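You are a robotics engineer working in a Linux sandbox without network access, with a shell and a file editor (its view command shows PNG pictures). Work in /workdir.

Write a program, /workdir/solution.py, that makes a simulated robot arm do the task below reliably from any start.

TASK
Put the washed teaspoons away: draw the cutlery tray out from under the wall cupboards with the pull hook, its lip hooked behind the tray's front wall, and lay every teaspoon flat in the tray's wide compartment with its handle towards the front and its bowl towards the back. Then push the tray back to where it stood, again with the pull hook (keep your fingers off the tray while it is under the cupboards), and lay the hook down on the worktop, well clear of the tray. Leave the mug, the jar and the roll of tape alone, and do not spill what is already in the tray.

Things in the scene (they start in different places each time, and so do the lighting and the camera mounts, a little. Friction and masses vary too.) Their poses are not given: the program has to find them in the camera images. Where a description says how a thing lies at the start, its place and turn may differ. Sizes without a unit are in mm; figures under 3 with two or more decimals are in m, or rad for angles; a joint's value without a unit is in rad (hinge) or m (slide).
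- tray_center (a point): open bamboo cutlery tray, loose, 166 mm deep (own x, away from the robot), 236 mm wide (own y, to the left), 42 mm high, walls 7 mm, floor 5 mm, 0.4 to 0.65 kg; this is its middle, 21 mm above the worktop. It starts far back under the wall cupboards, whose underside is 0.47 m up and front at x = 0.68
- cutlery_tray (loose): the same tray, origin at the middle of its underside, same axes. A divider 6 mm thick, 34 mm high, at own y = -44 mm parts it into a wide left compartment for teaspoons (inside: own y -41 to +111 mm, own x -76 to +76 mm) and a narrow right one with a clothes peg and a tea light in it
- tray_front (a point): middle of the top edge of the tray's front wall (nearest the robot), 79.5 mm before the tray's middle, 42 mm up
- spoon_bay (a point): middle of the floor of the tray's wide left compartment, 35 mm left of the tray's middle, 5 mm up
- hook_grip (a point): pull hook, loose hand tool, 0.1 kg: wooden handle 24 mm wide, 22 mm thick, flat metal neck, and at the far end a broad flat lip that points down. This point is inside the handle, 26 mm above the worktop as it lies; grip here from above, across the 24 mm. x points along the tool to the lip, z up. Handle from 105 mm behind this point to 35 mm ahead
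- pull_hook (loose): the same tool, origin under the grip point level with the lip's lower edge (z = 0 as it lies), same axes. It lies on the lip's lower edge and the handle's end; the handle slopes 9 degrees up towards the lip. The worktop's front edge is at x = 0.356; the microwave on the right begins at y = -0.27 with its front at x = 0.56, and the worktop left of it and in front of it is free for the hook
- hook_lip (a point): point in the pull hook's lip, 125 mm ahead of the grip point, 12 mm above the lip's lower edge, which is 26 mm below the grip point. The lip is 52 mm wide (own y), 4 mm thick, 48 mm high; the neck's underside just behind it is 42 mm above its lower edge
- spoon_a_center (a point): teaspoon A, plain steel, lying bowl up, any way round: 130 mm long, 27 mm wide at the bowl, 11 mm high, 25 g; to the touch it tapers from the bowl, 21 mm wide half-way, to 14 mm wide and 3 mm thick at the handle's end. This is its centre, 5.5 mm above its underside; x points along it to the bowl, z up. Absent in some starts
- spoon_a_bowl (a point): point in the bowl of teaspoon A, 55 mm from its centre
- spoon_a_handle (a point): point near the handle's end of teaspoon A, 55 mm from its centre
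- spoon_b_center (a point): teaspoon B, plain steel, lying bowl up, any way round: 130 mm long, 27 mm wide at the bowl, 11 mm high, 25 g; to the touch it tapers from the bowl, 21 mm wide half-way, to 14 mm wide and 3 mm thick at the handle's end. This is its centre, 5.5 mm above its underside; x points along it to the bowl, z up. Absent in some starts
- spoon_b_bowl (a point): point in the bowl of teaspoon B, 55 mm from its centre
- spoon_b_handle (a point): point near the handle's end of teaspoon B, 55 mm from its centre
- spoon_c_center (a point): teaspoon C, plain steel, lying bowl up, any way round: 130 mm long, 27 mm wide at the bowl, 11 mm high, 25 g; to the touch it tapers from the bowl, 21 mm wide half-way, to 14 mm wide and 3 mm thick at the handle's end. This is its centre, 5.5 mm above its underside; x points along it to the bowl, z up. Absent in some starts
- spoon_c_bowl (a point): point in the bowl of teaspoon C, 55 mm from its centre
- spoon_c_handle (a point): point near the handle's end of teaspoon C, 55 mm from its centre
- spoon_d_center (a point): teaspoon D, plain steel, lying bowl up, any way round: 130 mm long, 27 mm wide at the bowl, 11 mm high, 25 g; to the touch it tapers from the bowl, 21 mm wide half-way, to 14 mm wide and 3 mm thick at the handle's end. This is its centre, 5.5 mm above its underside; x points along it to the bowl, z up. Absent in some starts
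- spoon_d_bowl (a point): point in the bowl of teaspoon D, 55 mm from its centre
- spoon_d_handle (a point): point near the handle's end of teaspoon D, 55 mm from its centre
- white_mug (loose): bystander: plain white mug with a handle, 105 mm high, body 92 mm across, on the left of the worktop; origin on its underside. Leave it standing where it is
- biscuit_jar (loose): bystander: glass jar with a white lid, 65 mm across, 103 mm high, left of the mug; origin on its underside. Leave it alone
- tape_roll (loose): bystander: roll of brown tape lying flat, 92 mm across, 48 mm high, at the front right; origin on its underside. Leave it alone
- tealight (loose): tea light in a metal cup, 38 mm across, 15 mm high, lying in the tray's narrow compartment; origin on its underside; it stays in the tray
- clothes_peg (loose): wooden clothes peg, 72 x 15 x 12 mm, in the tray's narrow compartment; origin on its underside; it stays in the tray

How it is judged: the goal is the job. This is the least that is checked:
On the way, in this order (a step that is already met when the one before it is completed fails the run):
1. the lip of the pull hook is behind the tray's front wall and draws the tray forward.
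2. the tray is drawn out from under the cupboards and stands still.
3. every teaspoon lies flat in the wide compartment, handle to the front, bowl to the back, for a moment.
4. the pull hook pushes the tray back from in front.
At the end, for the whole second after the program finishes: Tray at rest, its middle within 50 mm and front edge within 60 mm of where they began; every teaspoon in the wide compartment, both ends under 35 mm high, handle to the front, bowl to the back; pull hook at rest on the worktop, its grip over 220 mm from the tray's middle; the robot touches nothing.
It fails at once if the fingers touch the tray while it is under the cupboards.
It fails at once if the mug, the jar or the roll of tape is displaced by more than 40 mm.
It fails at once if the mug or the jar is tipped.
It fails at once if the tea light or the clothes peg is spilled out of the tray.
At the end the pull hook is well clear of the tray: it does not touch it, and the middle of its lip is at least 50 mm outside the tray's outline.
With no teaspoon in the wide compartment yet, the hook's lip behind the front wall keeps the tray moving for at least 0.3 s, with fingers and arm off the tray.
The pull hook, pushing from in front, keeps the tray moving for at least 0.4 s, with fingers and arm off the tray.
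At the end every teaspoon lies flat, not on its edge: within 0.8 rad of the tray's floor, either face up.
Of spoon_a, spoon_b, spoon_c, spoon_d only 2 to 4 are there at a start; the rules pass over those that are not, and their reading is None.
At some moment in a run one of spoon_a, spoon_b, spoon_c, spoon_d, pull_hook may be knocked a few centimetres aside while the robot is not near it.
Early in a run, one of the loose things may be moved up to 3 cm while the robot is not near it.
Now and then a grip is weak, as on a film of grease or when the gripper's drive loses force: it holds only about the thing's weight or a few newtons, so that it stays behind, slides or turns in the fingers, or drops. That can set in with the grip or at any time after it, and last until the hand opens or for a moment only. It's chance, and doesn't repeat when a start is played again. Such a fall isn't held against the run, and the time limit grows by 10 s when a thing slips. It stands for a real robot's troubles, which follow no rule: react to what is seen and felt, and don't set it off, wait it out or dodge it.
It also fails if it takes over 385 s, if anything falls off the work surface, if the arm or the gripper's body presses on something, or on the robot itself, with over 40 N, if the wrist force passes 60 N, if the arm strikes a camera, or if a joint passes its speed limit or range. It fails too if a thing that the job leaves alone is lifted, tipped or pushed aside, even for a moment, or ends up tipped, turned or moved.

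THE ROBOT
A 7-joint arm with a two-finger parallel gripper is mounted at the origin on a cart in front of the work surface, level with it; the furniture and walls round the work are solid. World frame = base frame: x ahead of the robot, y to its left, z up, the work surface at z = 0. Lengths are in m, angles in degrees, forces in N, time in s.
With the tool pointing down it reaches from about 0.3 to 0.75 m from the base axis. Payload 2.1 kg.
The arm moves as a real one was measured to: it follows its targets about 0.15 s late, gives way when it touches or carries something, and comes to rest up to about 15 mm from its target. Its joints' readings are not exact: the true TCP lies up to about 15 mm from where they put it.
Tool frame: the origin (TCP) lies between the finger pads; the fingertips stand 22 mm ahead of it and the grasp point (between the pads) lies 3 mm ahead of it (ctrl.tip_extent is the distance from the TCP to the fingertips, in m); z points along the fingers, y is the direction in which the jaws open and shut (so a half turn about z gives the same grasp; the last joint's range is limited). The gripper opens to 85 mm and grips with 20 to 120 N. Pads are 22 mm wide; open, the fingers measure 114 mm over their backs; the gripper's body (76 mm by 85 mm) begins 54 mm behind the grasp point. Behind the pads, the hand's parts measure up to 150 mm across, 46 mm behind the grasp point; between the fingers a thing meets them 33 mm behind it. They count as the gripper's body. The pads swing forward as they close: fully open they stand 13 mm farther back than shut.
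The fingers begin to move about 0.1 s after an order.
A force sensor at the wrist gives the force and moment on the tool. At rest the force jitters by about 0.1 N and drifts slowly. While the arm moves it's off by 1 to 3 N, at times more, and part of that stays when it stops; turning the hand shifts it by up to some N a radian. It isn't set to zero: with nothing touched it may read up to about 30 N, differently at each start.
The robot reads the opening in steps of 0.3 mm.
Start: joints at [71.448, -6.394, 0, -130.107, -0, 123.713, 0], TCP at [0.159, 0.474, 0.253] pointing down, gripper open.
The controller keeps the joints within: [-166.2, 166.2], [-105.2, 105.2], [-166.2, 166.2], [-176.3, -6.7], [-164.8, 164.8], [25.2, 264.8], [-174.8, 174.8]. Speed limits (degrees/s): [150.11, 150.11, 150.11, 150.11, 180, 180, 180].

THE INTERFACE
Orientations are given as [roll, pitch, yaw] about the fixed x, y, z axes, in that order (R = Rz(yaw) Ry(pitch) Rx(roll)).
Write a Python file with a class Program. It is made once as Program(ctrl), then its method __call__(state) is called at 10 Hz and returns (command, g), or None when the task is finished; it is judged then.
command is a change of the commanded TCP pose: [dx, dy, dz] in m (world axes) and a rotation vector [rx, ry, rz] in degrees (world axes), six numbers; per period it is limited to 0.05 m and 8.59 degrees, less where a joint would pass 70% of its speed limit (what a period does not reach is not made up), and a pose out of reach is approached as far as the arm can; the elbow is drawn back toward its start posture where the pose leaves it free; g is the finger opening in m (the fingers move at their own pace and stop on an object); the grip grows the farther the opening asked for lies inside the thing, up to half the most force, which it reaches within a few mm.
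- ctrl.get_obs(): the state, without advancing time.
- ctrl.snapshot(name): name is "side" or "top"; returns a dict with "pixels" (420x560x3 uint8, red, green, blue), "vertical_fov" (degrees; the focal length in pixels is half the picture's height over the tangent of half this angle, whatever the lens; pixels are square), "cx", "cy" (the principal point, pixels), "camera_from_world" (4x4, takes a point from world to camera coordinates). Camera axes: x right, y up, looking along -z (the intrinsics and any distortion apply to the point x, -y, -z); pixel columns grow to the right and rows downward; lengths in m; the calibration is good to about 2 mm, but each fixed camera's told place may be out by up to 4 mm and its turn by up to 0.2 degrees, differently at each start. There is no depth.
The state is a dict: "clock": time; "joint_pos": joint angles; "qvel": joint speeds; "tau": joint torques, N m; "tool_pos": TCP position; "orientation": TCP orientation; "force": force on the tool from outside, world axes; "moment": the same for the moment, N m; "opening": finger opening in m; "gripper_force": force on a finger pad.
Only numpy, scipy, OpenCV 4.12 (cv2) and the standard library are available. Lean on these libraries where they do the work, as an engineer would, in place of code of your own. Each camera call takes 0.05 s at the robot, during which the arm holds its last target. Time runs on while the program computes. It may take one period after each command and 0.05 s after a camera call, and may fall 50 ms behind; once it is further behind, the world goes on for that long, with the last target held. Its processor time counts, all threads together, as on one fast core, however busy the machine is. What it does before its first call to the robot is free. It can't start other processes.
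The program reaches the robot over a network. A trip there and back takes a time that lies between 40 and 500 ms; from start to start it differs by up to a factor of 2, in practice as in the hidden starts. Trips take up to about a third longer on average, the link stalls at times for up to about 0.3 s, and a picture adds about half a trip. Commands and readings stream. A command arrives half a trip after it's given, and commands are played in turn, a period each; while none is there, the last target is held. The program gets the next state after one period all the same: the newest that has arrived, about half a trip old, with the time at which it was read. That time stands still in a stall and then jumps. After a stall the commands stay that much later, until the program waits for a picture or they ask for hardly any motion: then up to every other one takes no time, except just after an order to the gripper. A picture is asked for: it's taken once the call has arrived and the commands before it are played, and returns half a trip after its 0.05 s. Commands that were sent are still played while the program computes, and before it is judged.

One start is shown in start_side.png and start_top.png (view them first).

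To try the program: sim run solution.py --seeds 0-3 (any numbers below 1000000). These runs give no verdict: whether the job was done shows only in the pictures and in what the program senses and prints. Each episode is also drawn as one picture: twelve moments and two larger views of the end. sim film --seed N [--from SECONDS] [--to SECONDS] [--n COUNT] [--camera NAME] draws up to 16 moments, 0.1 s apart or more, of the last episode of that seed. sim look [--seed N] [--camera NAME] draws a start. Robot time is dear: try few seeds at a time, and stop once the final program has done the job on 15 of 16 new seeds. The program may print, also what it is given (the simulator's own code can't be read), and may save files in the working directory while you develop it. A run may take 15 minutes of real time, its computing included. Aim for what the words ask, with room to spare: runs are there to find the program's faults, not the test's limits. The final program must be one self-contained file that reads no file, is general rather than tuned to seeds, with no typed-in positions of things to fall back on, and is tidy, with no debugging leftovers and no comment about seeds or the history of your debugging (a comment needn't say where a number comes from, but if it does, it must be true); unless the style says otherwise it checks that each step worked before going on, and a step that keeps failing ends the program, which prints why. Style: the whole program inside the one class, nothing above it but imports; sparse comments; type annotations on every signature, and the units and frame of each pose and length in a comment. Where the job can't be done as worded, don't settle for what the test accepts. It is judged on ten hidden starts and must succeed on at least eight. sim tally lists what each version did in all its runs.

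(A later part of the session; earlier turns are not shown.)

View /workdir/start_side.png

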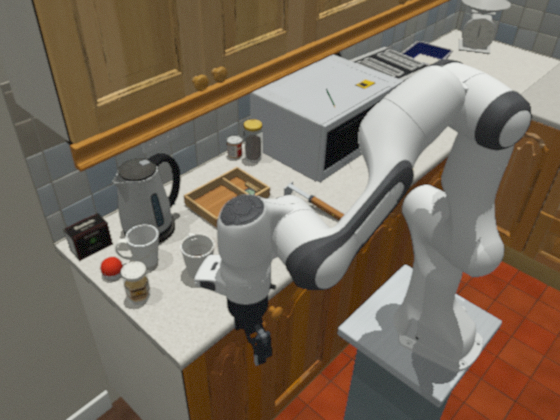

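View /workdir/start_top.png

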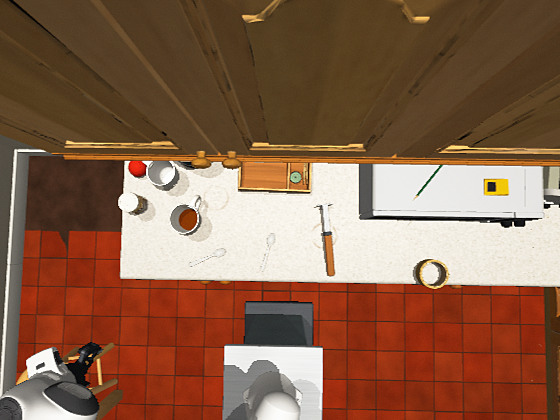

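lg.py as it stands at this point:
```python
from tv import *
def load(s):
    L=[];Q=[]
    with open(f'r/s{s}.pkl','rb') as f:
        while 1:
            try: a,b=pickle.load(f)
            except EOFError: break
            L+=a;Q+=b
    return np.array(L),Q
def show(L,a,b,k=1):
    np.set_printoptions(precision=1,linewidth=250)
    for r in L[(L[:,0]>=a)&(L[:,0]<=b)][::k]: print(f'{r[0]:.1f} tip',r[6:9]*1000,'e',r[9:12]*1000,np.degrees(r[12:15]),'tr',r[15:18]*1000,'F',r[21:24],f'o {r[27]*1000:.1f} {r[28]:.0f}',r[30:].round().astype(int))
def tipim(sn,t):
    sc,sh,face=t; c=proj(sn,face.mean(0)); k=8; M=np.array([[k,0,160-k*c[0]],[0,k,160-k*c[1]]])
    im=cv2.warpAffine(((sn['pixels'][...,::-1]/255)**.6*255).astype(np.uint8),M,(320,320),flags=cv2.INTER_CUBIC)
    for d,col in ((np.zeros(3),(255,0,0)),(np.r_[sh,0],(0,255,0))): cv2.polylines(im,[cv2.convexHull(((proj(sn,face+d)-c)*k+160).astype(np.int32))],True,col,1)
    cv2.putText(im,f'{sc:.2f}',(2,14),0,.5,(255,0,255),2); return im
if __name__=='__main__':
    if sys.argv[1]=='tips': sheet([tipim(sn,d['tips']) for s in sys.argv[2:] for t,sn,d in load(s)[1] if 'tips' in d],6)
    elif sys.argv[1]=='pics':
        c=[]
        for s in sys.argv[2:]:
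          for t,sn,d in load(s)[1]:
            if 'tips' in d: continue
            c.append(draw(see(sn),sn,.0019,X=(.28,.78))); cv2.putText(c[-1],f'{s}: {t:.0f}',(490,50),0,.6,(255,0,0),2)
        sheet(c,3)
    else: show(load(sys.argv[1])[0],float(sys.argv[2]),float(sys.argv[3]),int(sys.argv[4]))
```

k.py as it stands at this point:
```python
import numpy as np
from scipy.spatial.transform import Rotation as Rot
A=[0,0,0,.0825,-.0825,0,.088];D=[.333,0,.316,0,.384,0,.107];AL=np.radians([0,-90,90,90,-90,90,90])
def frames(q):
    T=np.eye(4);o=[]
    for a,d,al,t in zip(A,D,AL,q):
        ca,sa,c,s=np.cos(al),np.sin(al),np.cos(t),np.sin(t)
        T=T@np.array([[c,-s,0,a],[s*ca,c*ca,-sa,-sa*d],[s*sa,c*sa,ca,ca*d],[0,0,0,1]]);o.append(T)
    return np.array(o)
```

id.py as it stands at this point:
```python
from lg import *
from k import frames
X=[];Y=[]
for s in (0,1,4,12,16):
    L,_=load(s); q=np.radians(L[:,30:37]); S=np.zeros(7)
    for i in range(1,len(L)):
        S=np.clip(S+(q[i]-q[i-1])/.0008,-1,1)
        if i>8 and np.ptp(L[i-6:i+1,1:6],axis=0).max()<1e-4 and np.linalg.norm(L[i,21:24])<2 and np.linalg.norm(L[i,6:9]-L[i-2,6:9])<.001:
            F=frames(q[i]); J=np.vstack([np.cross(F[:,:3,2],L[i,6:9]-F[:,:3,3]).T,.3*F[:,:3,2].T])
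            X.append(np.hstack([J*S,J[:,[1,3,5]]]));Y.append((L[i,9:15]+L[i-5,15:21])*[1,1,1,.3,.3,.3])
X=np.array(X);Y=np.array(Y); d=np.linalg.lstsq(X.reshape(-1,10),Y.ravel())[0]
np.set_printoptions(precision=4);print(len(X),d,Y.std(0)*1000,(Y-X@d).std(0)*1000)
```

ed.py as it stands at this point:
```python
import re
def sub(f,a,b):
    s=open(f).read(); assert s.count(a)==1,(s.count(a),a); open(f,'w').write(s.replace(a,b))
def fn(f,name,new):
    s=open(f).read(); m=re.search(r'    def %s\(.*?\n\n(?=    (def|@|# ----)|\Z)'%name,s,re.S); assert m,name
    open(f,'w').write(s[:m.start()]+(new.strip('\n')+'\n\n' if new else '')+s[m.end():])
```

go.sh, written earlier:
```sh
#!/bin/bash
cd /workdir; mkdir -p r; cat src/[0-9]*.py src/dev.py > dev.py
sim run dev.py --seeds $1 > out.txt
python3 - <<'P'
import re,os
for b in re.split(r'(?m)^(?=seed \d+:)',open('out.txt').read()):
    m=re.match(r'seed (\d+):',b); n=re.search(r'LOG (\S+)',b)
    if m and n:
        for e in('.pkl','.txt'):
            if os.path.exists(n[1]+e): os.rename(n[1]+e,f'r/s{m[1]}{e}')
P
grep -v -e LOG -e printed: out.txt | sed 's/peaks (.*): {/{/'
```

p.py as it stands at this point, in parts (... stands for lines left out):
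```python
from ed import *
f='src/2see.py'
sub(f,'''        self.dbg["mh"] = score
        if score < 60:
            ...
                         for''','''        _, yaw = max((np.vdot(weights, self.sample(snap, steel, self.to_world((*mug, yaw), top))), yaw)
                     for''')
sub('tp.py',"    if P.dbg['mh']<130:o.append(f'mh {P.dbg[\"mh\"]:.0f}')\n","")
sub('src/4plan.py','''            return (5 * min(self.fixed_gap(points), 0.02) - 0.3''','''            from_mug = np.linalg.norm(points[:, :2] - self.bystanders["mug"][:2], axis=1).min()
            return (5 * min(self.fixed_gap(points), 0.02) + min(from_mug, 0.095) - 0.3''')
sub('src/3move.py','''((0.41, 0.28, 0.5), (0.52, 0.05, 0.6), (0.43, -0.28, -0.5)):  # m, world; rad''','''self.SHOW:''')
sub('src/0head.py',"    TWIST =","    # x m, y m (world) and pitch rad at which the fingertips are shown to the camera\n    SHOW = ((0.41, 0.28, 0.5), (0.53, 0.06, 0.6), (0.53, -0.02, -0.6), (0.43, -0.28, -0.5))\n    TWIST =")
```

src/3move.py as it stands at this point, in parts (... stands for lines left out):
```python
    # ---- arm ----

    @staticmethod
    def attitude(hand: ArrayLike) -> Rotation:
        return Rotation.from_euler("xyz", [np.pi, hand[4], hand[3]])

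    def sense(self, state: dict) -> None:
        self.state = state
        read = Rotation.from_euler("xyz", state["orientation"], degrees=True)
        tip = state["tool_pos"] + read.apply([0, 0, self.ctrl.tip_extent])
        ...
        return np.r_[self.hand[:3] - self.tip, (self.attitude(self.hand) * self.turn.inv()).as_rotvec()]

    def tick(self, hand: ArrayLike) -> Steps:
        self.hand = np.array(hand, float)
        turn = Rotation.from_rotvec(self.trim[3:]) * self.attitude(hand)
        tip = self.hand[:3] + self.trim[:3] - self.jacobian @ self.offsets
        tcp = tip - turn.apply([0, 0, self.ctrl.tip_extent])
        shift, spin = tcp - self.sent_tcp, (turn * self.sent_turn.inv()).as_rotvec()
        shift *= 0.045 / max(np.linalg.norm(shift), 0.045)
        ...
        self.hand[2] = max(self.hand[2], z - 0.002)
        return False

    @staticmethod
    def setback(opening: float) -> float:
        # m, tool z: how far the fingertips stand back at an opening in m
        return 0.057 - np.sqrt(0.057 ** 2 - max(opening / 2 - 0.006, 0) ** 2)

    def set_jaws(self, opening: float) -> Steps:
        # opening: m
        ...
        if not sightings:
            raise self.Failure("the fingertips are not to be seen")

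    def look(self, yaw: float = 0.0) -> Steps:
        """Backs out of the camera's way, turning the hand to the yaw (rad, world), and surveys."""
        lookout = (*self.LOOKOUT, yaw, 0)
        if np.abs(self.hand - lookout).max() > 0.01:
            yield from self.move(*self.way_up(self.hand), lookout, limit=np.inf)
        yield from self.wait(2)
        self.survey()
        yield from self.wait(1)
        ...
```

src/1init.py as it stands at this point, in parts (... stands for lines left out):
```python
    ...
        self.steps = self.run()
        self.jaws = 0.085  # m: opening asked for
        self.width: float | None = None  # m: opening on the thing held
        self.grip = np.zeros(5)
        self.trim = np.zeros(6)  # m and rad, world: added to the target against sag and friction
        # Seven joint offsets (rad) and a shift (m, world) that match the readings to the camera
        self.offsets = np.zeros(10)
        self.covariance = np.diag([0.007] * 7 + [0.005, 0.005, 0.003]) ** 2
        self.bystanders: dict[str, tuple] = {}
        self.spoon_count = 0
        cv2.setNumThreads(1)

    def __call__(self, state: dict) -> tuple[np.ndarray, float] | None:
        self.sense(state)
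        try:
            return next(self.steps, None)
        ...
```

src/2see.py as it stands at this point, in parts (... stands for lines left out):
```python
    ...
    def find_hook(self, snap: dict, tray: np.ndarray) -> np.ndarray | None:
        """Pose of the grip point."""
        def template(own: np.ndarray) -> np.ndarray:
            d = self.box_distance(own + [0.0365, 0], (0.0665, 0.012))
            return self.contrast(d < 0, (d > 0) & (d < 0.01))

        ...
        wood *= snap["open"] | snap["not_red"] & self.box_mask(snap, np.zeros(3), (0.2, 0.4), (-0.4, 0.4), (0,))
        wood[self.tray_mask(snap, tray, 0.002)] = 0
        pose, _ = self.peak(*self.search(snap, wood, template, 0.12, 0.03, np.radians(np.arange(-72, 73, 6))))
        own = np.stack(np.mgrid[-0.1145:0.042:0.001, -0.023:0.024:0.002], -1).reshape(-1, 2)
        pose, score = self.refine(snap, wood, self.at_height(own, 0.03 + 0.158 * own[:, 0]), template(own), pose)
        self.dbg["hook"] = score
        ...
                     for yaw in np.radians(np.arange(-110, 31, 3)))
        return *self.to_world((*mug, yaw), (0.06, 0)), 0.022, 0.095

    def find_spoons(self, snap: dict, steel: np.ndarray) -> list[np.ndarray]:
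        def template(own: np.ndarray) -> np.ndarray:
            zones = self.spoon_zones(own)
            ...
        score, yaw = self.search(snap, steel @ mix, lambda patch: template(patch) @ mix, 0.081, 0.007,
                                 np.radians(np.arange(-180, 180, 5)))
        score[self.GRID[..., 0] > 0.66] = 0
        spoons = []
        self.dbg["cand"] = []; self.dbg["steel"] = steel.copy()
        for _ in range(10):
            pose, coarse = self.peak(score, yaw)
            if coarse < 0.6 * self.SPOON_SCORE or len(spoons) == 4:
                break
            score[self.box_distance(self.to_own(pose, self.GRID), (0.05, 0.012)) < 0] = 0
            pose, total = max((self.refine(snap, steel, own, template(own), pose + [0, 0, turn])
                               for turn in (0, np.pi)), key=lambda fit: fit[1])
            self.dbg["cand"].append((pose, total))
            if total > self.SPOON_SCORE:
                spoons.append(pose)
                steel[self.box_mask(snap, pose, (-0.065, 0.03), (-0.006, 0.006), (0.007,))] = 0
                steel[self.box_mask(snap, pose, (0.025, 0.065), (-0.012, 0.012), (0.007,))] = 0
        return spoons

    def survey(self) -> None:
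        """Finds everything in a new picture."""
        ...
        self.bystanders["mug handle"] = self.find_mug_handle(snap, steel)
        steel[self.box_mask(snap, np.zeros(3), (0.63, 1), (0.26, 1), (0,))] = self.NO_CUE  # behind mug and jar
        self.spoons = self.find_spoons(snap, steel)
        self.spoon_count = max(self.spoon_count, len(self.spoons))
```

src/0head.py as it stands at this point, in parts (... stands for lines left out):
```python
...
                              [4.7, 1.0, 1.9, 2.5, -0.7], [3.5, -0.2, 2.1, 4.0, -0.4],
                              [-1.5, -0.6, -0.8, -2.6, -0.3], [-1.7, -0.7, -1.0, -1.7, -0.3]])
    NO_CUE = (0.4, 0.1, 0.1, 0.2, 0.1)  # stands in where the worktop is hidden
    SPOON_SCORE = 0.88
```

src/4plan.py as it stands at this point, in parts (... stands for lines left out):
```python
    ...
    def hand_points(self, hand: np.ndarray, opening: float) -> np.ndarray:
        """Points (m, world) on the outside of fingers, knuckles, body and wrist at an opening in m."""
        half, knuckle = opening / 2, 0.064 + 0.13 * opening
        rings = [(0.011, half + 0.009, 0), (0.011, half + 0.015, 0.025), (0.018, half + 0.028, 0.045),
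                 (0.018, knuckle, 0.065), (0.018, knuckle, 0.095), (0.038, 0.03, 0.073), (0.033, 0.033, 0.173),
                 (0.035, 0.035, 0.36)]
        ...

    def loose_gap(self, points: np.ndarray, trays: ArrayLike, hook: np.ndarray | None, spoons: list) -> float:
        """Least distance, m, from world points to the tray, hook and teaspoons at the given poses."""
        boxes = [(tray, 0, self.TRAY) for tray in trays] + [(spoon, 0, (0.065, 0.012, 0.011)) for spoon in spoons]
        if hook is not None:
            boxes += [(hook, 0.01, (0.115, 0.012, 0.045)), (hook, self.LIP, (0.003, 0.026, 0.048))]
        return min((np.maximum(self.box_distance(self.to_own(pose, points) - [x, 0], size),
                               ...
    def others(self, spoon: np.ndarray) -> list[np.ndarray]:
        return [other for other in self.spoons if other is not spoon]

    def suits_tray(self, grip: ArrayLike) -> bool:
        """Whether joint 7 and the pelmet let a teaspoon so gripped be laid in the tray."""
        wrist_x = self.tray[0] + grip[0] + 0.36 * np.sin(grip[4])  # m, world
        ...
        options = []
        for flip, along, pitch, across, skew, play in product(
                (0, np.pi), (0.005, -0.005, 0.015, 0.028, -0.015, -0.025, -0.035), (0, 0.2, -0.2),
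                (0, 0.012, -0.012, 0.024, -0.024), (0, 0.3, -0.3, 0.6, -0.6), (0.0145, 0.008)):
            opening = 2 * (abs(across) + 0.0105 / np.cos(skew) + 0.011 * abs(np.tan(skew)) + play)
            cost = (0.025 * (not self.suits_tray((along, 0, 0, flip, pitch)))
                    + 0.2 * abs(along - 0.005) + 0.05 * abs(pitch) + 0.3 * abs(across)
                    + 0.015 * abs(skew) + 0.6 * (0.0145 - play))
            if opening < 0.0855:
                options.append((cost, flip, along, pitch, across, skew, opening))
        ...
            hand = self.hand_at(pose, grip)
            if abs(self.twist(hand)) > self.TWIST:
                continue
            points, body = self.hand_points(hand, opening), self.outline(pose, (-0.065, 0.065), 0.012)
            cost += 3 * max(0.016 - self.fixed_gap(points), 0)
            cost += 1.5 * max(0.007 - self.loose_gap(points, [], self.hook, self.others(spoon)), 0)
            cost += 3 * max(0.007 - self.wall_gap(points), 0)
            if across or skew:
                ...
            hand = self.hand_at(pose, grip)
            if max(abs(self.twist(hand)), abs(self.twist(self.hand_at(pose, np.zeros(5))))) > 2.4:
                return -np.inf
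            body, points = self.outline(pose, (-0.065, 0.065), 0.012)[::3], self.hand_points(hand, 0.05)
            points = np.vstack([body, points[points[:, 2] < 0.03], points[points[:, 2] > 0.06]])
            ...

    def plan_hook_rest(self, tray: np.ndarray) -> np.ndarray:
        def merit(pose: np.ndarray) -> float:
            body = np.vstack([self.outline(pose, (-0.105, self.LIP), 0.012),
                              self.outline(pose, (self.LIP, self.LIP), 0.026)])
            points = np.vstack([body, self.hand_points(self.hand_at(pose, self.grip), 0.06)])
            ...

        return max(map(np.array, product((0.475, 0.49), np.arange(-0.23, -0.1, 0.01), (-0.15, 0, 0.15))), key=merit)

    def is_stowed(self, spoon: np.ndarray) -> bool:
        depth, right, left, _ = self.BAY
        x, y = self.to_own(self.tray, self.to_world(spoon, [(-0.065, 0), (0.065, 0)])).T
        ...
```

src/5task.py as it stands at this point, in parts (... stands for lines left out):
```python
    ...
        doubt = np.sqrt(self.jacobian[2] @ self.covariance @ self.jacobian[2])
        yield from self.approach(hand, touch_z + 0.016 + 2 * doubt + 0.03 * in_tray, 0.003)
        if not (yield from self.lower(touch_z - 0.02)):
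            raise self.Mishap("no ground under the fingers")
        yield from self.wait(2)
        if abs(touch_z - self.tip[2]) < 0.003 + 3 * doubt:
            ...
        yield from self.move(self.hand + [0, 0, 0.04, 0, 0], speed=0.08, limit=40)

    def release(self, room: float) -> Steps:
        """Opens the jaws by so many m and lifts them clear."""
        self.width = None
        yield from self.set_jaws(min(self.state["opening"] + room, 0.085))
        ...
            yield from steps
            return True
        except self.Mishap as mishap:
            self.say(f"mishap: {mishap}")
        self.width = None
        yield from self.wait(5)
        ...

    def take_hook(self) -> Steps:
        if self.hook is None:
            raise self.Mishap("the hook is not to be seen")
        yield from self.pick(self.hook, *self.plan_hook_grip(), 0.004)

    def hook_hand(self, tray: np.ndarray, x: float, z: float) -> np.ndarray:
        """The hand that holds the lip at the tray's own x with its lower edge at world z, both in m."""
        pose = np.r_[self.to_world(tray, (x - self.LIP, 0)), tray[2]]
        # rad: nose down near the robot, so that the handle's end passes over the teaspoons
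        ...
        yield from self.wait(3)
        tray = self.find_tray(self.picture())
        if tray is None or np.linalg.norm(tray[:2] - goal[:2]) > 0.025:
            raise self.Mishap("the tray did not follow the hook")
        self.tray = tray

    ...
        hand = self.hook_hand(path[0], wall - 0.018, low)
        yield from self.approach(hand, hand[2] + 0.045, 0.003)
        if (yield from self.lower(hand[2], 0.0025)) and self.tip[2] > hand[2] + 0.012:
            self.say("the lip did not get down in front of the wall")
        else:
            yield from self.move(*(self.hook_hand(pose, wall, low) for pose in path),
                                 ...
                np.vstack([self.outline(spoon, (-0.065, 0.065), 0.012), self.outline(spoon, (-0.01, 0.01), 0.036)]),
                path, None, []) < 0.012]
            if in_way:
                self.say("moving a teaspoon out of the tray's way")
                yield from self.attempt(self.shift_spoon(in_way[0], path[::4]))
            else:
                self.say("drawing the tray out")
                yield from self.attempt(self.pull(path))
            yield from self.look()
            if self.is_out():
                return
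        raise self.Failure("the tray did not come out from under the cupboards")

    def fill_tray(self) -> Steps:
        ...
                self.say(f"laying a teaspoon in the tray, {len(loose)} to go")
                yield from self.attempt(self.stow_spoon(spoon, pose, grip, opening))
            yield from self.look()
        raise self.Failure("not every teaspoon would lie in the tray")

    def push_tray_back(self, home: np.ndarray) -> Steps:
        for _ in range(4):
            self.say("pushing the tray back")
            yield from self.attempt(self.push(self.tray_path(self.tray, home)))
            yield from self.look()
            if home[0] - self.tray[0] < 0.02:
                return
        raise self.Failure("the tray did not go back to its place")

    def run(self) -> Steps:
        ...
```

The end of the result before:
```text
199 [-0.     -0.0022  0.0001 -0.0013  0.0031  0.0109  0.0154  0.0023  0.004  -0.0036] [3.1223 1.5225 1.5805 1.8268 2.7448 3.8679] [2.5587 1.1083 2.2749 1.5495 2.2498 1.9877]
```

```bash
cd /workdir; cat > id.py <<'E'
from lg import *
from k import frames
X=[];Y=[];K=[]
for s in (0,1,4,12,16):
    L,_=load(s); q=np.radians(L[:,30:37]); S=np.zeros(7)
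    for i in range(1,len(L)):
        S=np.clip(S+(q[i]-q[i-1])/.002,-1,1)
        dz=L[i,8]-L[i-1,8]
        if i>9 and np.ptp(L[i-8:i+1][:,[1,2,4,5]],axis=0).max()<1e-3 and np.linalg.norm(L[i,21:24])<2 and .0008<abs(dz)<.007:
            F=frames(q[i]); J=np.vstack([np.cross(F[:,:3,2],L[i,6:9]-F[:,:3,3]).T,.3*F[:,:3,2].T])
            sg=np.tanh(np.linalg.pinv(J)[:,2]*np.sign(dz)/.3); w=3 if dz>0 else 1
            X.append(w*np.hstack([J*sg,J[:,[1,3,5]]])[[0,1,3,4,5]]);Y.append(w*((L[i,9:15]+L[i-5,15:21])*[1,1,1,.3,.3,.3])[[0,1,3,4,5]]);K.append(dz>0)
X=np.array(X);Y=np.array(Y);K=np.array(K); d=np.linalg.lstsq(X.reshape(-1,10),Y.ravel())[0]
np.set_printoptions(precision=4);print(len(X),K.sum(),d,Y.std(0)*1000,(Y-X@d).std(0)*1000,Y[K].mean(0)*333,Y[~K].mean(0)*1000,sep='\n')
E
python3 id.py; python3 lg.py 4 128 133 3
```

```text
1775
382
[ 0.0012 -0.0181  0.0008 -0.0033 -0.0005 -0.0014  0.0093  0.0011 -0.0015  0.0074]
[8.8546 4.2253 4.2309 7.0152 5.9876]
[6.2313 3.0688 3.6732 4.9158 5.0579]
[-3.3052  0.4589  0.6102  2.6922 -1.7864]
[ 5.8444 -0.005   0.0594 -4.0666 -1.2126]
128.2 tip [513.  396.6   7.7] e [ 0.   0.3 -9.1] [ 0.1 -0.  -0.1] tr [4.8 4.  0.1] F [ 0.1 -0.1  0.1] o 49.8 0 [  34   37    3 -103   -3  140  -31]
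128.6 tip [512.9 396.7   5.9] e [  0.1   0.2 -11.8] [ 0. -0. -0.] tr [4.8 4.1 0.1] F [-0.4 -0.2  0.3] o 49.8 0 [  34   37    3 -103   -3  140  -31]
128.9 tip [512.5 396.8   0.7] e [  0.5   0.2 -11.1] [-0.  -0.1  0. ] tr [4.9 4.1 0.1] F [-0.5 -0.3  0.3] o 49.8 0 [  34   38    3 -103   -3  141  -31]
129.2 tip [512.6 396.9  -2. ] e [  0.4  -0.  -12.9] [-0.1 -0.   0.1] tr [5.1 4.1 0.1] F [-1.7 -1.3  3.5] o 49.8 2 [  34   38    3 -103   -2  141  -31]
129.5 tip [512.4 396.8  -2.6] e [0.4 0.1 0.4] [-0.  -0.   0.1] tr [5.1 4.1 0.1] F [-2.  -0.9  7.1] o 50.2 3 [  34   38    2 -103   -2  141  -31]
129.8 tip [512.3 396.7  -2.8] e [0.6 0.1 2.9] [0.  0.  0.1] tr [5.1 4.1 0.1] F [-3.  -1.6 10.9] o 50.2 5 [  34   38    2 -103   -2  141  -31]
130.0 tip [512.6 397.   -2.4] e [ 0.3 -0.1  4.1] [-0.1  0.   0.3] tr [5.1 4.1 0.1] F [-4.5 -3.   6. ] o 49.8 3 [  34   38    2 -103   -2  141  -31]
130.4 tip [514.4 398.3  -0.8] e [-1.5 -1.4  2.4] [-0.2  0.2  0.1] tr [5.1 4.1 0.1] F [-0.3 -0.1  0. ] o 49.8 0 [  35   38    2 -103   -2  141  -32]
130.7 tip [515.5 399.2   0.2] e [-2.5 -2.3  1.5] [-0.3  0.3  0. ] tr [5.1 4.1 0.1] F [-0.3  0.1 -0.2] o 41.7 0 [  35   38    2 -103   -2  141  -32]
131.0 tip [516.6 399.5   1. ] e [-3.6 -2.6  0.7] [-0.4  0.4  0. ] tr [5.1 4.1 0.1] F [-0.4 -0.3 -0.1] o 18.6 58 [  35   38    2 -103   -2  141  -32]
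131.3 tip [516.3 399.8   1. ] e [-3.4 -2.9  5.7] [-0.4  0.4  0. ] tr [5.1 4.1 0.1] F [-0.3 -0.5 -0.3] o 18.6 58 [  35   38    2 -103   -2  141  -32]
131.6 tip [516.4 399.8   1. ] e [-3.4 -2.9 24.2] [-0.4  0.4  0. ] tr [5.1 4.1 0.1] F [-0.3 -0.2 -0.1] o 18.6 58 [  35   38    2 -103   -2  141  -32]
131.8 tip [519.1 401.9   4.7] e [-6.2 -5.  35. ] [-0.6  0.7  0. ] tr [5.1 4.1 0.1] F [-0.4 -0.1 -0.4] o 18.6 58 [  35   38    2 -102   -2  141  -32]
132.1 tip [524.8 406.2  22.7] e [-11.9  -9.3  19. ] [-1.3  1.7  0. ] tr [5.1 4.1 0.1] F [-0.5  0.3 -0.1] o 18.6 58 [  35   36    2 -102   -2  141  -32]
132.5 tip [525.  406.2  37.2] e [-12.   -9.3  20.1] [-1.2  1.7  0. ] tr [5.1 4.1 0.1] F [-0.4 -0.  -0.1] o 18.6 58 [  35   35    2 -102   -1  139  -32]
132.8 tip [525.  406.   37.5] e [-10.5 -19.7  68.6] [-1.2  1.7 -2.2] tr [4.3 3.5 0.1] F [-0.7  0.2 -0.7] o 18.6 58 [  35   35    2 -102   -1  139  -32]
```

```bash
cd /workdir; cat > p.py <<'E'
from ed import *
f='src/3move.py'
sub(f,'''        self.hand = np.array(hand, float)
        turn = Rotation.from_rotvec(self.trim[3:]) * self.attitude(hand)
        tip = self.hand[:3] + self.trim[:3] - self.jacobian @ self.offsets
''','''        # Joint friction leaves the hand short of its target on the way down and beyond it on the way up.
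        self.rising = np.clip(self.rising + (hand[2] - self.hand[2]) / 0.004, -1, 1)
        self.hand = np.array(hand, float)
        x, y = self.hand[:2] / np.linalg.norm(self.hand[:2])
        trim = self.trim + self.rising * np.array([-0.006 * x, -0.006 * y, 0, -0.014 * y, 0.014 * x, 0])
        turn = Rotation.from_rotvec(trim[3:]) * self.attitude(hand)
        tip = self.hand[:3] + trim[:3] - self.jacobian @ self.offsets
''')
sub(f,'''    def look(self, yaw: float = 0.0) -> Steps:
        """Backs out of the camera's way, turning the hand to the yaw (rad, world), and surveys."""
        lookout = (*self.LOOKOUT, yaw, 0)
        if np.abs(self.hand - lookout).max() > 0.01:
            yield from self.move(*self.way_up(self.hand), lookout, limit=np.inf)
''','''    def look(self, side: int = 1) -> Steps:
        """Backs out of the camera's way, to the left (1) or the right (-1), and surveys."""
        x, y, z = self.LOOKOUT
        yield from self.move(*self.way_up(self.hand, self.TRAVEL_Z), (x, side * y, z, 0, 0), limit=np.inf)
''')
sub('src/1init.py','''        self.grip = np''','''        self.slack = 0.0  # m: the jaws closing by more means that it is lost
        self.rising = 0.0  # -1 after the hand went down, 1 after it went up
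        self.grip = np''')
sub('src/1init.py','''        self.spoon_count = 0
''','''        self.spoon_count = 0
        self.spoons_laid = 0
        self.misses: list[np.ndarray] = []  # poses at which the fingers found nothing
        self.retrying = False
''')
f='src/2see.py'
sub(f,'''            if total > self.SPOON_SCORE:
                spoons.append(pose)
''','''            if total > self.SURE_SCORE or total > self.DOUBTFUL_SCORE and self.is_worth_a_try(pose):
                spoons.append(pose)
                sure += total > self.SURE_SCORE
''')
sub(f,"        spoons = []\n","        spoons, sure = [], 0\n")
sub(f,"0.6 * self.SPOON_SCORE","0.65 * self.DOUBTFUL_SCORE")
sub(f,"        return spoons\n","        self.spoon_count = max(self.spoon_count, sure)\n        return spoons\n")
sub(f,"        self.spoon_count = max(self.spoon_count, len(self.spoons))\n","")
sub(f,"    def find_spoons(",'''    def is_worth_a_try(self, spoon: np.ndarray) -> bool:
        """A faint teaspoon counts unless it could be the shadow of hook or tray, or was not there to the touch."""
        ends = self.to_world(spoon, [(-0.05, 0, 0), (0.05, 0, 0)])
        beside = max(self.loose_gap(end[None], [self.tray], self.hook, []) for end in ends) < 0.035
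        missed = any(np.linalg.norm(spoon[:2] - miss[:2]) < 0.03 for miss in self.misses)
        return (self.is_over_tray(spoon) or not beside) and not missed

    def find_spoons(''')
sub(f,"own + [0.0365, 0]","own + [0.0385, 0]")
sub(f,"np.mgrid[-0.1145:0.042:0.001","np.mgrid[-0.1155:0.04:0.001")
sub('src/0head.py',"    SPOON_SCORE = 0.88\n","    SURE_SCORE, DOUBTFUL_SCORE = 1.0, 0.78\n")
sub('src/0head.py',"(0.53, -0.02, -0.6)","(0.53, -0.03, -0.68)")
f='src/4plan.py'
fn(f,'way_up','''
    def way_up(self, hand: ArrayLike, z: float) -> list[np.ndarray]:
        """Hands from above the given one up to z (m, world), keeping the wrist off the cupboards."""
        low, high = np.array(hand, float), np.array(hand, float)
        low[2], high[2] = max(hand[2], 0.07), max(hand[2], z)
        high[0] = min(hand[0], self.PELMET[0] - 0.1 - 0.36 * np.sin(hand[4]) * np.cos(hand[3]))
        return [low, high]

    def route(self, goal: np.ndarray, load: tuple | None) -> np.ndarray:
        """Hands to above the goal. A load (own x from and to, m) goes low if it can, and round the mug."""
        def way(z: float) -> np.ndarray:
            up, down = self.way_up(self.hand, z), self.way_up(goal, z)[::-1]
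            between = np.linspace(up[-1], down[0], 5)[1:-1]
            if load == self.SPOON_LOAD and abs(goal[1] - self.hand[1]) > 0.12:
                between[:, 0] = between[:, 0].clip(max=0.45)
            return np.vstack([up, between, down])

        if load is not None:
            low = way(0.085)
            for hand in np.linspace(low[:-1], low[1:], 4, endpoint=False).reshape(-1, 5):
                pose = np.r_[hand[:2], hand[3] - self.grip[3]]
                if self.fixed_gap(np.vstack([self.outline(pose, load - self.grip[0], 0.03) + [0, 0, hand[2]],
                                             self.hand_points(hand, 0.024)])) < 0.02:
                    break
            else:
                return low
        return way(self.TRAVEL_Z)
''')
sub('src/0head.py',"    OUT_X","    SPOON_LOAD, HOOK_LOAD = (-0.065, 0.065), (-0.105, LIP)  # m, own x of the ends\n    OUT_X")
sub(f,'''        boxes = [(tray, 0, self.TRAY) for tray in trays] + [(spoon, 0, (0.065, 0.012, 0.011)) for spoon in spoons]
''','''        boxes = [(tray, 0, self.TRAY) for tray in trays]  # pose; m, own: middle x; half x, half y, height
        for spoon in spoons:
            boxes += [(spoon, 0, (0.065, 0.008, 0.011)), (spoon, 0.03, (0.035, 0.012, 0.011))]
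''')
sub(f,'''(0.0145, 0.008)):
            opening = 2 * (abs(across) + 0.0105 / np.cos(skew) + 0.011 * abs(np.tan(skew)) + play)''','''(0.016, 0.009, 0.004)):
            opening = self.spoon_width(along) / np.cos(skew) + 2 * (abs(across) + 0.011 * abs(np.tan(skew)) + play)''')
sub(f,"0.6 * (0.0145 - play)","120 * (0.016 - play) ** 2")
sub(f,"cost += 1.5 * max(0.007 - self.loose_gap(points, [], self.hook, self.others(spoon)), 0)","gap = self.loose_gap(points, [], self.hook, self.others(spoon))\n            cost += 1.5 * max(0.007 - gap, 0) + 5 * max(-gap, 0)")
sub(f,"rings = [(0.011, half + 0.009, 0),","rings = [(0.011, half + 0.008, 0),")
sub(f,"    def suits_tray(",'''    @staticmethod
    def spoon_width(along: float) -> float:
        # m: opening on a teaspoon gripped at its own x, m
        return np.interp(along, [-0.03, 0.03], [0.014, 0.0225])

    def suits_tray(''')
sub(f,"    def is_stowed(",'''    def is_over_tray(self, pose: np.ndarray) -> bool:
        return self.box_distance(self.to_own(self.tray, pose), self.TRAY) < 0

    def is_out(self) -> bool:
        corners = self.outline(self.tray, (-self.TRAY[0], self.TRAY[0]), self.TRAY[1])
        return corners[:, 0].max() < self.CUPBOARD[0] - 0.004

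    def hook_is_clear(self, lip_gap: float, grip_distance: float) -> bool:
        """Whether the lip is so far (m) outside the tray's outline and the grip so far from its middle."""
        if self.hook is None:
            return False
        lip = self.to_own(self.tray, self.to_world(self.hook, (self.LIP, 0)))
        return (self.box_distance(lip, self.TRAY) > lip_gap
                and np.linalg.norm(self.hook[:2] - self.tray[:2]) > grip_distance)

    def is_stowed(''')
s=open(f).read().replace("(-0.065, 0.065)","self.SPOON_LOAD").replace("(-0.105, self.LIP)","self.HOOK_LOAD");open(f,'w').write(s)
E
python3 p.py
cat > src/5task.py <<'E'
    # ---- the job ----

    def approach(self, hand: np.ndarray, z: float, load: tuple | None = None) -> Steps:
        """Travels to the hand's place, but at height z (m, world), and settles there."""
        above = np.r_[hand[:2], z, hand[3:]]
        yield from self.move(*self.route(above, load))
        yield from self.settle(0.005, 6)
        yield from self.move(above, speed=0.08, steer=[1, 1, 0, 1, 1, 1])
        yield from self.settle(0.0025, 20)

    def pick(self, pose: np.ndarray, grip: np.ndarray, opening: float, width: float, slack: float) -> Steps:
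        """Feels for the ground beside a thing, grips it and lifts it; opening, width and slack in m."""
        hand = self.hand_at(pose, grip)
        in_tray = self.is_over_tray(hand)
        ground = self.BAY[3] * in_tray  # m, world z
        touch_z = ground + 0.011 * abs(np.sin(hand[4])) - self.setback(opening)
        doubt = np.sqrt(self.jacobian[2] @ self.covariance @ self.jacobian[2])  # m, world z
        hover = 0.055 if in_tray or self.wall_gap(self.hand_points(hand, opening)) < 0.01 else 0.016 + 2 * doubt
        self.jaws = opening
        yield from self.approach(hand, touch_z + hover)
        if not (yield from self.lower(touch_z - 0.02)):
            raise self.Mishap("no ground under the fingers")
        yield from self.wait(2)
        if abs(touch_z - self.tip[2]) < 0.003 + 3 * doubt:
            self.learn(self.jacobian[2:], np.array([touch_z - self.tip[2]]), 0.001)
        hand[2] = self.tip[2] - touch_z + ground + grip[2] + 0.001
        yield from self.move(hand, speed=0.05, limit=40)
        yield from self.set_jaws(0.0)
        self.grip = np.r_[self.to_own(pose, self.tip)[0], 0, self.tip[2] - ground, grip[3:]]
        if self.state["opening"] < 0.005:
            self.misses.append(pose)
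            raise self.Mishap("the fingers closed on nothing")
        if abs(self.state["opening"] - width) > (0.013 if self.retrying else 0.003):
            raise self.Mishap("the thing in the fingers is not as wide as it should be")
        self.width, self.slack = self.state["opening"], slack
        yield from self.move(self.hand + [0, 0, 0.04, 0, 0], speed=0.08, limit=40)

    def release(self, room: float) -> Steps:
        """Opens the jaws by so many m and lifts them clear."""
        self.width = None
        yield from self.set_jaws(min(self.state["opening"] + room, 0.085))
        yield from self.move(self.way_up(self.hand, 0)[0], speed=0.1, limit=np.inf)

    def lay(self, pose: np.ndarray, load: tuple, hover: float, z: float, room: float) -> Steps:
        """Brings the thing held to a pose at height `hover`, sinks it to z (both m, world) and lets go."""
        hand = self.hand_at(pose, self.grip)
        yield from self.approach(hand, hand[2] + hover, load)
        yield from self.lower(hand[2] + z, 0.002)
        yield from self.release(room)

    def attempt(self, what: str, steps: Steps) -> Steps:
        """Runs the steps, puts down what is held after a mishap, and looks at the result."""
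        self.say(what)
        try:
            yield from steps
            self.retrying = False
        except self.Mishap as mishap:
            self.say(f"mishap: {mishap}")
            self.width, self.retrying = None, True
            yield from self.wait(5)
            if self.jaws == 0 and self.state["opening"] > 0.003:
                yield from self.lower(self.grip[2], 0.002)
            yield from self.release(0.014)
        yield from self.look()

    def take_hook(self) -> Steps:
        if self.hook is None:
            raise self.Mishap("the hook is not to be seen")
        yield from self.pick(self.hook, *self.plan_hook_grip(), width=0.0235, slack=0.004)

    def lay_hook_down(self) -> Steps:
        yield from self.lay(self.plan_hook_rest(self.tray), self.HOOK_LOAD, hover=0.025, z=-0.002, room=0.03)

    def move_hook_clear(self) -> Steps:
        yield from self.take_hook()
        yield from self.lay_hook_down()

    def hook_hand(self, tray: np.ndarray, x: float, z: float) -> np.ndarray:
        """The hand that holds the lip at the tray's own x with its lower edge at world z, both in m."""
        pose = np.r_[self.to_world(tray, (x - self.LIP, 0)), tray[2]]
        # rad: nose down near the robot, so that the handle's end passes over the teaspoons
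        dip = np.interp(pose[0], [0.38, 0.58], [0.1, 0.02])
        return self.hand_at(pose, self.grip, z + dip * (self.LIP - self.grip[0])) + [0, 0, 0, 0, dip]

    def slide_tray(self, path: np.ndarray, x: float, z: float) -> Steps:
        """Leads the lip along the tray's path, at the tray's own x and at world z, both in m."""
        yield from self.move(*(self.hook_hand(pose, x, z) for pose in path), speed=0.05, steer=[0, 0.5, 1, 1, 1, 0.3])
        yield from self.wait(3)

    def pull(self, path: np.ndarray) -> Steps:
        yield from self.take_hook()
        wall, low, high = 0.002 - self.BAY[0], 0.016, 0.07  # m: tray's own x, world z, world z
        hand = self.hook_hand(path[0], wall + 0.022, low)
        yield from self.approach(hand, hand[2] - low + high, self.HOOK_LOAD)
        if (yield from self.lower(hand[2], 0.0025)) and self.tip[2] > hand[2] + 0.012:
            self.say("the lip did not get down behind the wall")
        else:
            yield from self.slide_tray(path, wall, low)
            tray = self.find_tray(self.picture())
            if tray is None or np.linalg.norm(tray[:2] - path[-1, :2]) > 0.03:
                raise self.Mishap("the tray did not follow the hook")
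            self.tray = tray
            yield from self.move(*(self.hook_hand(path[-1], wall + 0.02, z) for z in (low, high)), speed=0.06)
        yield from self.lay_hook_down()

    def push(self, path: np.ndarray) -> Steps:
        yield from self.take_hook()
        wall, low = -0.006 - self.TRAY[0], 0.01  # m: tray's own x, world z
        hand = self.hook_hand(path[0], wall - 0.014, low)
        yield from self.approach(hand, hand[2] + 0.05, self.HOOK_LOAD)
        if (yield from self.lower(hand[2], 0.0025)) and self.tip[2] > hand[2] + 0.012:
            self.say("the lip did not get down in front of the wall")
        else:
            yield from self.slide_tray(path, wall, low)
            yield from self.move(self.hook_hand(path[-1], wall - 0.04, low + 0.005), speed=0.08)
            self.tray = path[-1]
        yield from self.lay_hook_down()

    def take_spoon(self, plan: tuple) -> Steps:
        _, pose, grip, opening = plan
        yield from self.pick(pose, grip, opening, width=self.spoon_width(grip[0]), slack=0.005)

    def shift_spoon(self, spoon: np.ndarray, plan: tuple, trays: ArrayLike) -> Steps:
        rest = self.plan_spoon_rest(spoon, plan[2], trays)
        yield from self.take_spoon(plan)
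        yield from self.lay(rest, self.SPOON_LOAD, hover=0.02, z=0.001, room=0.02)

    def stow_spoon(self, spoon: np.ndarray, plan: tuple) -> Steps:
        yield from self.take_spoon(plan)
        yield from self.lay(self.plan_slot(spoon), self.SPOON_LOAD, hover=0.052, z=self.BAY[3] + 0.007, room=0.009)
        self.spoons_laid += not self.is_over_tray(spoon)

    def draw_tray_out(self) -> Steps:
        for _ in range(9):
            if self.is_out():
                return
            path = self.plan_pull()
            for spoon in self.spoons:
                room = np.vstack([self.outline(spoon, self.SPOON_LOAD, 0.012), self.outline(spoon, (-0.01, 0.01), 0.036)])
                if self.loose_gap(room, path, None, []) < 0.014 and not self.is_over_tray(spoon):
                    yield from self.attempt("moving a teaspoon out of the tray's way",
                                            self.shift_spoon(spoon, self.plan_spoon_grip(spoon), path[::4]))
                    break
            else:
                yield from self.attempt("drawing the tray out", self.pull(path))
        raise self.Failure("the tray did not come out from under the cupboards")

    def clear_hook(self, lip_gap: float, grip_distance: float) -> Steps:
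        # m, as in hook_is_clear
        for _ in range(4):
            if self.hook_is_clear(lip_gap, grip_distance):
                return
            yield from self.attempt("moving the hook clear of the tray", self.move_hook_clear())
        raise self.Failure("the hook could not be laid down clear of the tray")

    def fill_tray(self) -> Steps:
        searches = 0
        for _ in range(14):
            yield from self.draw_tray_out()
            yield from self.clear_hook(0.015, 0.0)
            plans = [(spoon, self.plan_spoon_grip(spoon)) for spoon in self.spoons if not self.is_stowed(spoon)]
            if plans:
                spoon, plan = min(plans, key=lambda pair: pair[1][0])
                if self.suits_tray(plan[2]):
                    yield from self.attempt(f"laying a teaspoon in the tray, {len(plans)} to go",
                                            self.stow_spoon(spoon, plan))
                else:
                    yield from self.attempt("moving a teaspoon to get a better grip on it",
                                            self.shift_spoon(spoon, plan, [self.tray]))
            elif max(len(self.spoons), self.spoons_laid) >= max(self.spoon_count, 2):
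                return
            elif searches < 2:
                searches += 1
                yield from self.look((-1) ** searches)
            else:
                raise self.Failure("a teaspoon is missing")
        raise self.Failure("not every teaspoon would lie in the tray")

    def push_tray_back(self, home: np.ndarray) -> Steps:
        for _ in range(5):
            yield from self.attempt("pushing the tray back", self.push(self.tray_path(self.tray, home)))
            if home[0] - self.tray[0] < 0.02:
                break
        if np.linalg.norm(home[:2] - self.tray[:2]) > 0.045:
            raise self.Failure("the tray did not go back to its place")

    def run(self) -> Steps:
        self.resync()
        self.hand = np.r_[self.tip, np.radians(self.state["orientation"][2]), 0]
        self.free_force = self.state["force"]  # N, world: the reading with nothing touched
        self.survey()
        home = self.tray
        yield from self.calibrate()
        yield from self.look()
        yield from self.fill_tray()
        yield from self.push_tray_back(home)
        yield from self.clear_hook(0.065, 0.24)
        self.say("done")
E
cat > sm.sh <<'E'
for s in "$@"; do echo "== $s: $(grep tips r/s$s.txt | awk '{print $3}' | tr '\n' ' ')"; grep ' tray \[' r/s$s.txt | sed -n '1p' | cut -c1-200;  grep ' tray \[' r/s$s.txt | tail -2| cut -c1-200; done
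python3 - "$@" <<'P'
from lg import *
for s in sys.argv[1:]:
    L,_=load(s); held=(L[:,29]==0)&(L[:,0]>18); lab,n=ndimage.label(held)
    for k in range(1,n+1):
        R=L[lab==k][9:]
        if len(R) and (R[:,28].min()<45 or np.ptp(R[:,27])>.0005): print('weak?',s,f'{R[0,0]:.0f}-{R[-1,0]:.0f} minF {R[:,28].min():.0f} at {R[R[:,28].argmin(),0]:.1f} open {R[:,27].min()*1000:.1f}-{R[:,27].max()*1000:.1f}')
    print(s,'q',L[:,30:].min(0).round().astype(int),L[:,30:].max(0).round().astype(int))
P
E
time ./go.sh 20,23,29,33,42,77,106,15 | grep -v drawn; bash sm.sh 20 23 29 33 42 77 106 15; grep jaws r/s29.txt
```

```text
seed 20: ran (159.84 s, 7.52 s of it while the program computed)
  {'wrist_N': 13.86, 'joint_speed': 0.47}
     17.9 s  moving a teaspoon out of the tray's way
     38.1 s  drawing the tray out
     72.7 s  laying a teaspoon in the tray, 2 to go
     96.6 s  laying a teaspoon in the tray, 1 to go
    121.9 s  pushing the tray back
    158.4 s  done
seed 23: ran (164.58 s, 7.42 s of it while the program computed)
  {'wrist_N': 15.78, 'joint_speed': 0.47}
     18.1 s  moving a teaspoon out of the tray's way
     39.0 s  drawing the tray out
     77.4 s  laying a teaspoon in the tray, 2 to go
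    101.7 s  laying a teaspoon in the tray, 1 to go
    127.1 s  pushing the tray back
    163.1 s  done
seed 29: ran (156.78 s, 7.16 s of it while the program computed)
  {'wrist_N': 14.18, 'joint_speed': 0.47}
     18.4 s  moving a teaspoon out of the tray's way
     39.6 s  drawing the tray out
     74.0 s  laying a teaspoon in the tray, 2 to go
     98.0 s  laying a teaspoon in the tray, 1 to go
    119.8 s  pushing the tray back
    155.2 s  done
seed 33: ran (207.0 s, 8.21 s of it while the program computed)
  {'wrist_N': 18.22, 'joint_speed': 0.51}
     18.2 s  moving a teaspoon out of the tray's way
     39.5 s  drawing the tray out
     74.7 s  laying a teaspoon in the tray, 4 to go
     97.9 s  laying a teaspoon in the tray, 3 to go
    120.7 s  laying a teaspoon in the tray, 2 to go
    144.7 s  laying a teaspoon in the tray, 1 to go
    170.1 s  pushing the tray back
    205.4 s  done
seed 42: ran (141.83 s, 6.93 s of it while the program computed)
  {'wrist_N': 17.4, 'joint_speed': 0.51}
     18.3 s  drawing the tray out
     53.8 s  laying a teaspoon in the tray, 2 to go
     79.1 s  laying a teaspoon in the tray, 1 to go
    103.3 s  pushing the tray back
    140.3 s  done
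seed 77: ran (152.07 s, 8.74 s of it while the program computed)
  {'wrist_N': 16.54, 'joint_speed': 0.54}
     17.7 s  moving a teaspoon out of the tray's way
     38.5 s  drawing the tray out
     74.2 s  laying a teaspoon in the tray, 3 to go
     96.9 s  laying a teaspoon in the tray, 2 to go
    120.9 s  laying a teaspoon in the tray, 1 to go
    150.6 s  giving up: a teaspoon is missing
seed 106: ran (162.15 s, 7.29 s of it while the program computed)
  {'wrist_N': 14.11, 'joint_speed': 0.53}
     18.3 s  drawing the tray out
     53.1 s  laying a teaspoon in the tray, 3 to go
     78.4 s  laying a teaspoon in the tray, 2 to go
    102.3 s  laying a teaspoon in the tray, 1 to go
    123.6 s  pushing the tray back
    160.6 s  done
seed 15: ran (162.67 s, 7.08 s of it while the program computed)
  {'wrist_N': 20.14, 'joint_speed': 0.56}
     19.0 s  moving a teaspoon out of the tray's way
     40.5 s  drawing the tray out
     76.7 s  laying a teaspoon in the tray, 2 to go
    101.5 s  laying a teaspoon in the tray, 1 to go
    123.3 s  pushing the tray back
    161.1 s  done
8 run
== 20: 1.32 1.51 2.02 0.54 
   0.0 tray [742, -37, 0] hook [475, -202, 14] spoons [[493, 78, 67], [453, -365, -144]] IN [] [1.7, 1.47, 0.21, 0.1, 0.16]
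 120.6 tray [564, -34, -4] hook [491, -192, -7] spoons [] IN [[-1, 10, -2], [0, 59, 1]] [1.37, 1.37, 0.06, 0.07, 0.64]
 156.7 tray [745, -37, 0] hook [477, -202, 1] spoons [] IN [] [0.64, 0.51, 0.59, 0.55, 0.56]
== 23: 1.69 2.14 1.99 1.72 
   0.0 tray [787, 24, -6] hook [518, -150, 4] spoons [[486, -7, 107], [441, 422, -155]] IN [] [1.61, 1.22, 0.19, 0.75, 0.54]
 125.6 tray [567, 30, 1] hook [491, -201, 2] spoons [] IN [[5, 9, -2], [-3, 57, 4]] [1.35, 1.33, 0.17, 0.12, 0.66]
 161.5 tray [791, 22, -6] hook [493, -181, 2] spoons [] IN [] [0.71, 0.58, 0.63, 0.61, 0.58]
== 29: 1.87 1.81 2.11 2.24 
   0.0 tray [729, 19, -3] hook [508, -154, -7] spoons [[460, 79, 129], [545, 349, -23]] IN [] [1.59, 1.25, 0.13, 0.08, 0.1]
 118.3 tray [569, 25, 0] hook [491, -202, 1] spoons [] IN [[0, 9, -1], [-3, 54, -7]] [1.31, 1.28, 0.07, 0.06, 0.01]
 153.4 tray [732, 14, -3] hook [490, -201, 2] spoons [] IN [] [0.57, 0.53, 0.7, 0.7, 0.47]
== 33: 1.77 1.5 2.08 2.18 
   0.0 tray [737, 5, -3] hook [492, -169, 19] spoons [[453, 218, -139], [466, 67, -164], [410, -340, 72], [549, 359, 3]] IN [] [1.41, 1.39, 1.39, 0.69, 0.7]
 168.7 tray [562, 18, -6] hook [491, -192, -7] spoons [] IN [[-5, -13, 1], [-3, 44, 1], [-8, 75, 4], [-2, 18, -4]] [1.23, 1.22, 1.3, 1.31]
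 203.8 tray [741, 2, -4] hook [492, -192, -7] spoons [] IN [] [0.73, 0.69, 0.68, 0.56, 0.73]
== 42: 1.07 0.89 0.7 0.9 
   0.0 tray [778, -20, 3] hook [507, -141, -3] spoons [[504, 207, 129], [443, -333, 84]] IN [] [1.59, 1.54, 0.43, 0.23, 0.21]
 101.6 tray [570, -23, -1] hook [491, -194, -6] spoons [] IN [[10, 53, -3], [2, 12, -7]] [1.3, 1.31, 0.75, 0.66, 0.1]
 138.7 tray [784, -25, 2] hook [491, -182, 3] spoons [] IN [] [0.5, 0.53, 0.53, 0.53, 0.51]
== 77: 1.43 1.7 1.99 1.82 
   0.0 tray [787, -34, -2] hook [527, -111, 38] spoons [[450, 202, 16], [473, -427, -71], [470, 68, -99], [506, 345, -95]] IN [] [1.61, 1.55, 1.4, 1.37]
 146.0 tray [565, -22, -4] hook [489, -191, -7] spoons [] IN [[5, 50, 6], [-4, -10, -7], [-5, 19, 4]] [1.29, 1.26, 1.3, 0.88, 0.79]
 149.2 tray [565, -22, -4] hook [489, -191, -7] spoons [] IN [[5, 50, 6], [-4, -10, -7], [-5, 19, 4]] [1.29, 1.26, 1.3, 0.88, 0.78]
== 106: 1.97 2.24 2.27 1.88 
   0.0 tray [766, -32, 0] hook [504, -190, -9] spoons [[464, -343, 106], [458, 349, -86], [442, 241, -7]] IN [] [1.55, 1.39, 1.32, 0.11, 0.21]
 122.1 tray [578, -31, -2] hook [494, -193, -9] spoons [] IN [[-3, -10, 3], [-5, 79, 6], [-7, 34, 1]] [1.34, 1.32, 1.29, 0.37, 0.07]
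 159.2 tray [767, -30, 0] hook [492, -201, 1] spoons [] IN [] [0.53, 0.48, 0.49, 0.49, 0.47]
== 15: 0.85 0.65 0.76 0.89 
   0.0 tray [786, 7, -6] hook [521, -67, 28] spoons [[476, 343, -46], [487, -12, 180]] IN [] [1.33, 1.33, 0.08, 0.07, 0.09]
 121.9 tray [568, 21, -1] hook [490, -201, 0] spoons [] IN [[0, 9, 0], [-4, 59, 1]] [1.3, 1.28, 0.06, 0.05, 0.01]
 159.6 tray [794, 0, -8] hook [492, -182, 2] spoons [] IN [] [0.55]
20 q [ -41  -42  -20 -175  -31  113 -146] [  71   28   48 -115   42  174  101]
23 q [ -41  -44  -21 -171  -31  113 -161] [  71   32   47 -114   42  172   17]
29 q [ -42  -43  -22 -170  -31  113 -147] [  71   33   47 -114   41  172   57]
33 q [ -41  -43  -33 -171  -31  113 -147] [  71   35   47 -109   42  172  168]
42 q [ -48  -43  -35 -172  -31  112 -146] [  71   37   47 -105   42  173   16]
77 q [ -44  -44  -40 -170  -32  113 -147] [  71   33   53 -113   42  172  131]
weak? 106 27-46 minF 20 at 27.9 open 23.1-23.7
106 q [ -41  -43  -20 -171  -31  113 -147] [  71   30   47 -115   42  173  124]
weak? 15 49-70 minF 8 at 49.8 open 23.1-23.7
15 q [ -42  -43  -30 -171  -31  113 -147] [  71   30   47 -114   42  172  115]
  27.2 jaws 18.6 F 59 tip [456.4  81.    0.4] err [0.8 1.1 4.4] [ 0.2  0.1 -0.7] f [ 0.4 -0.4  0.6]
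  34.3 jaws 38.6 F 0 tip [415.3 204.9   0.6] err [ 0.6 -0.5 -2.9] [-0.2 -0.1  0.4] f [-0.3 -0.   0.3]
  48.0 jaws 23.4 F 59 tip [ 513.3 -155.9    5.9] err [-0.9  0.9 12.1] [ 0.4  0.  -0.8] f [-0.3  0.4  0.4]
  68.7 jaws 53.2 F 0 tip [ 497.5 -201.7    5.7] err [-1.6  1.6  0. ] [ 0.3  0.3 -1.1] f [0.3 0.1 1. ]
  82.2 jaws 18.6 F 59 tip [414.7 170.5   0.2] err [1.  1.1 4.4] [ 0.1  0.2 -0.7] f [ 0.1 -0.4  1.8]
  93.2 jaws 27.8 F 0 tip [573.5  34.9  11. ] err [ 0.4  0.  -2.4] [0. 0. 0.] f [ 0.3 -0.3  0.3]
 106.0 jaws 13.9 F 58 tip [513.3 363.2   2.6] err [ 1.  -0.1  4.7] [-0.1 -0.1  0.2] f [ 0.6 -0.6  0.4]
 115.0 jaws 23.1 F 0 tip [534.7  84.   13.4] err [ 0.7  0.4 -2.9] [ 0.1  0.1 -0.5] f [0.1 0.3 0.6]
 128.5 jaws 23.4 F 59 tip [ 495.9 -204.2    5.6] err [-1.3  1.2 12.5] [ 0.3 -0.1  0.1] f [ 0.3 -0.1 -0.8]
 149.6 jaws 53.2 F 0 tip [ 496.9 -201.9    6.1] err [ 0.7 -0.7  0. ] [-0.1  0.2 -0.1] f [0.2 0.3 1.1]

real	9m12.079s
user	0m0.062s
sys	0m0.016s
```

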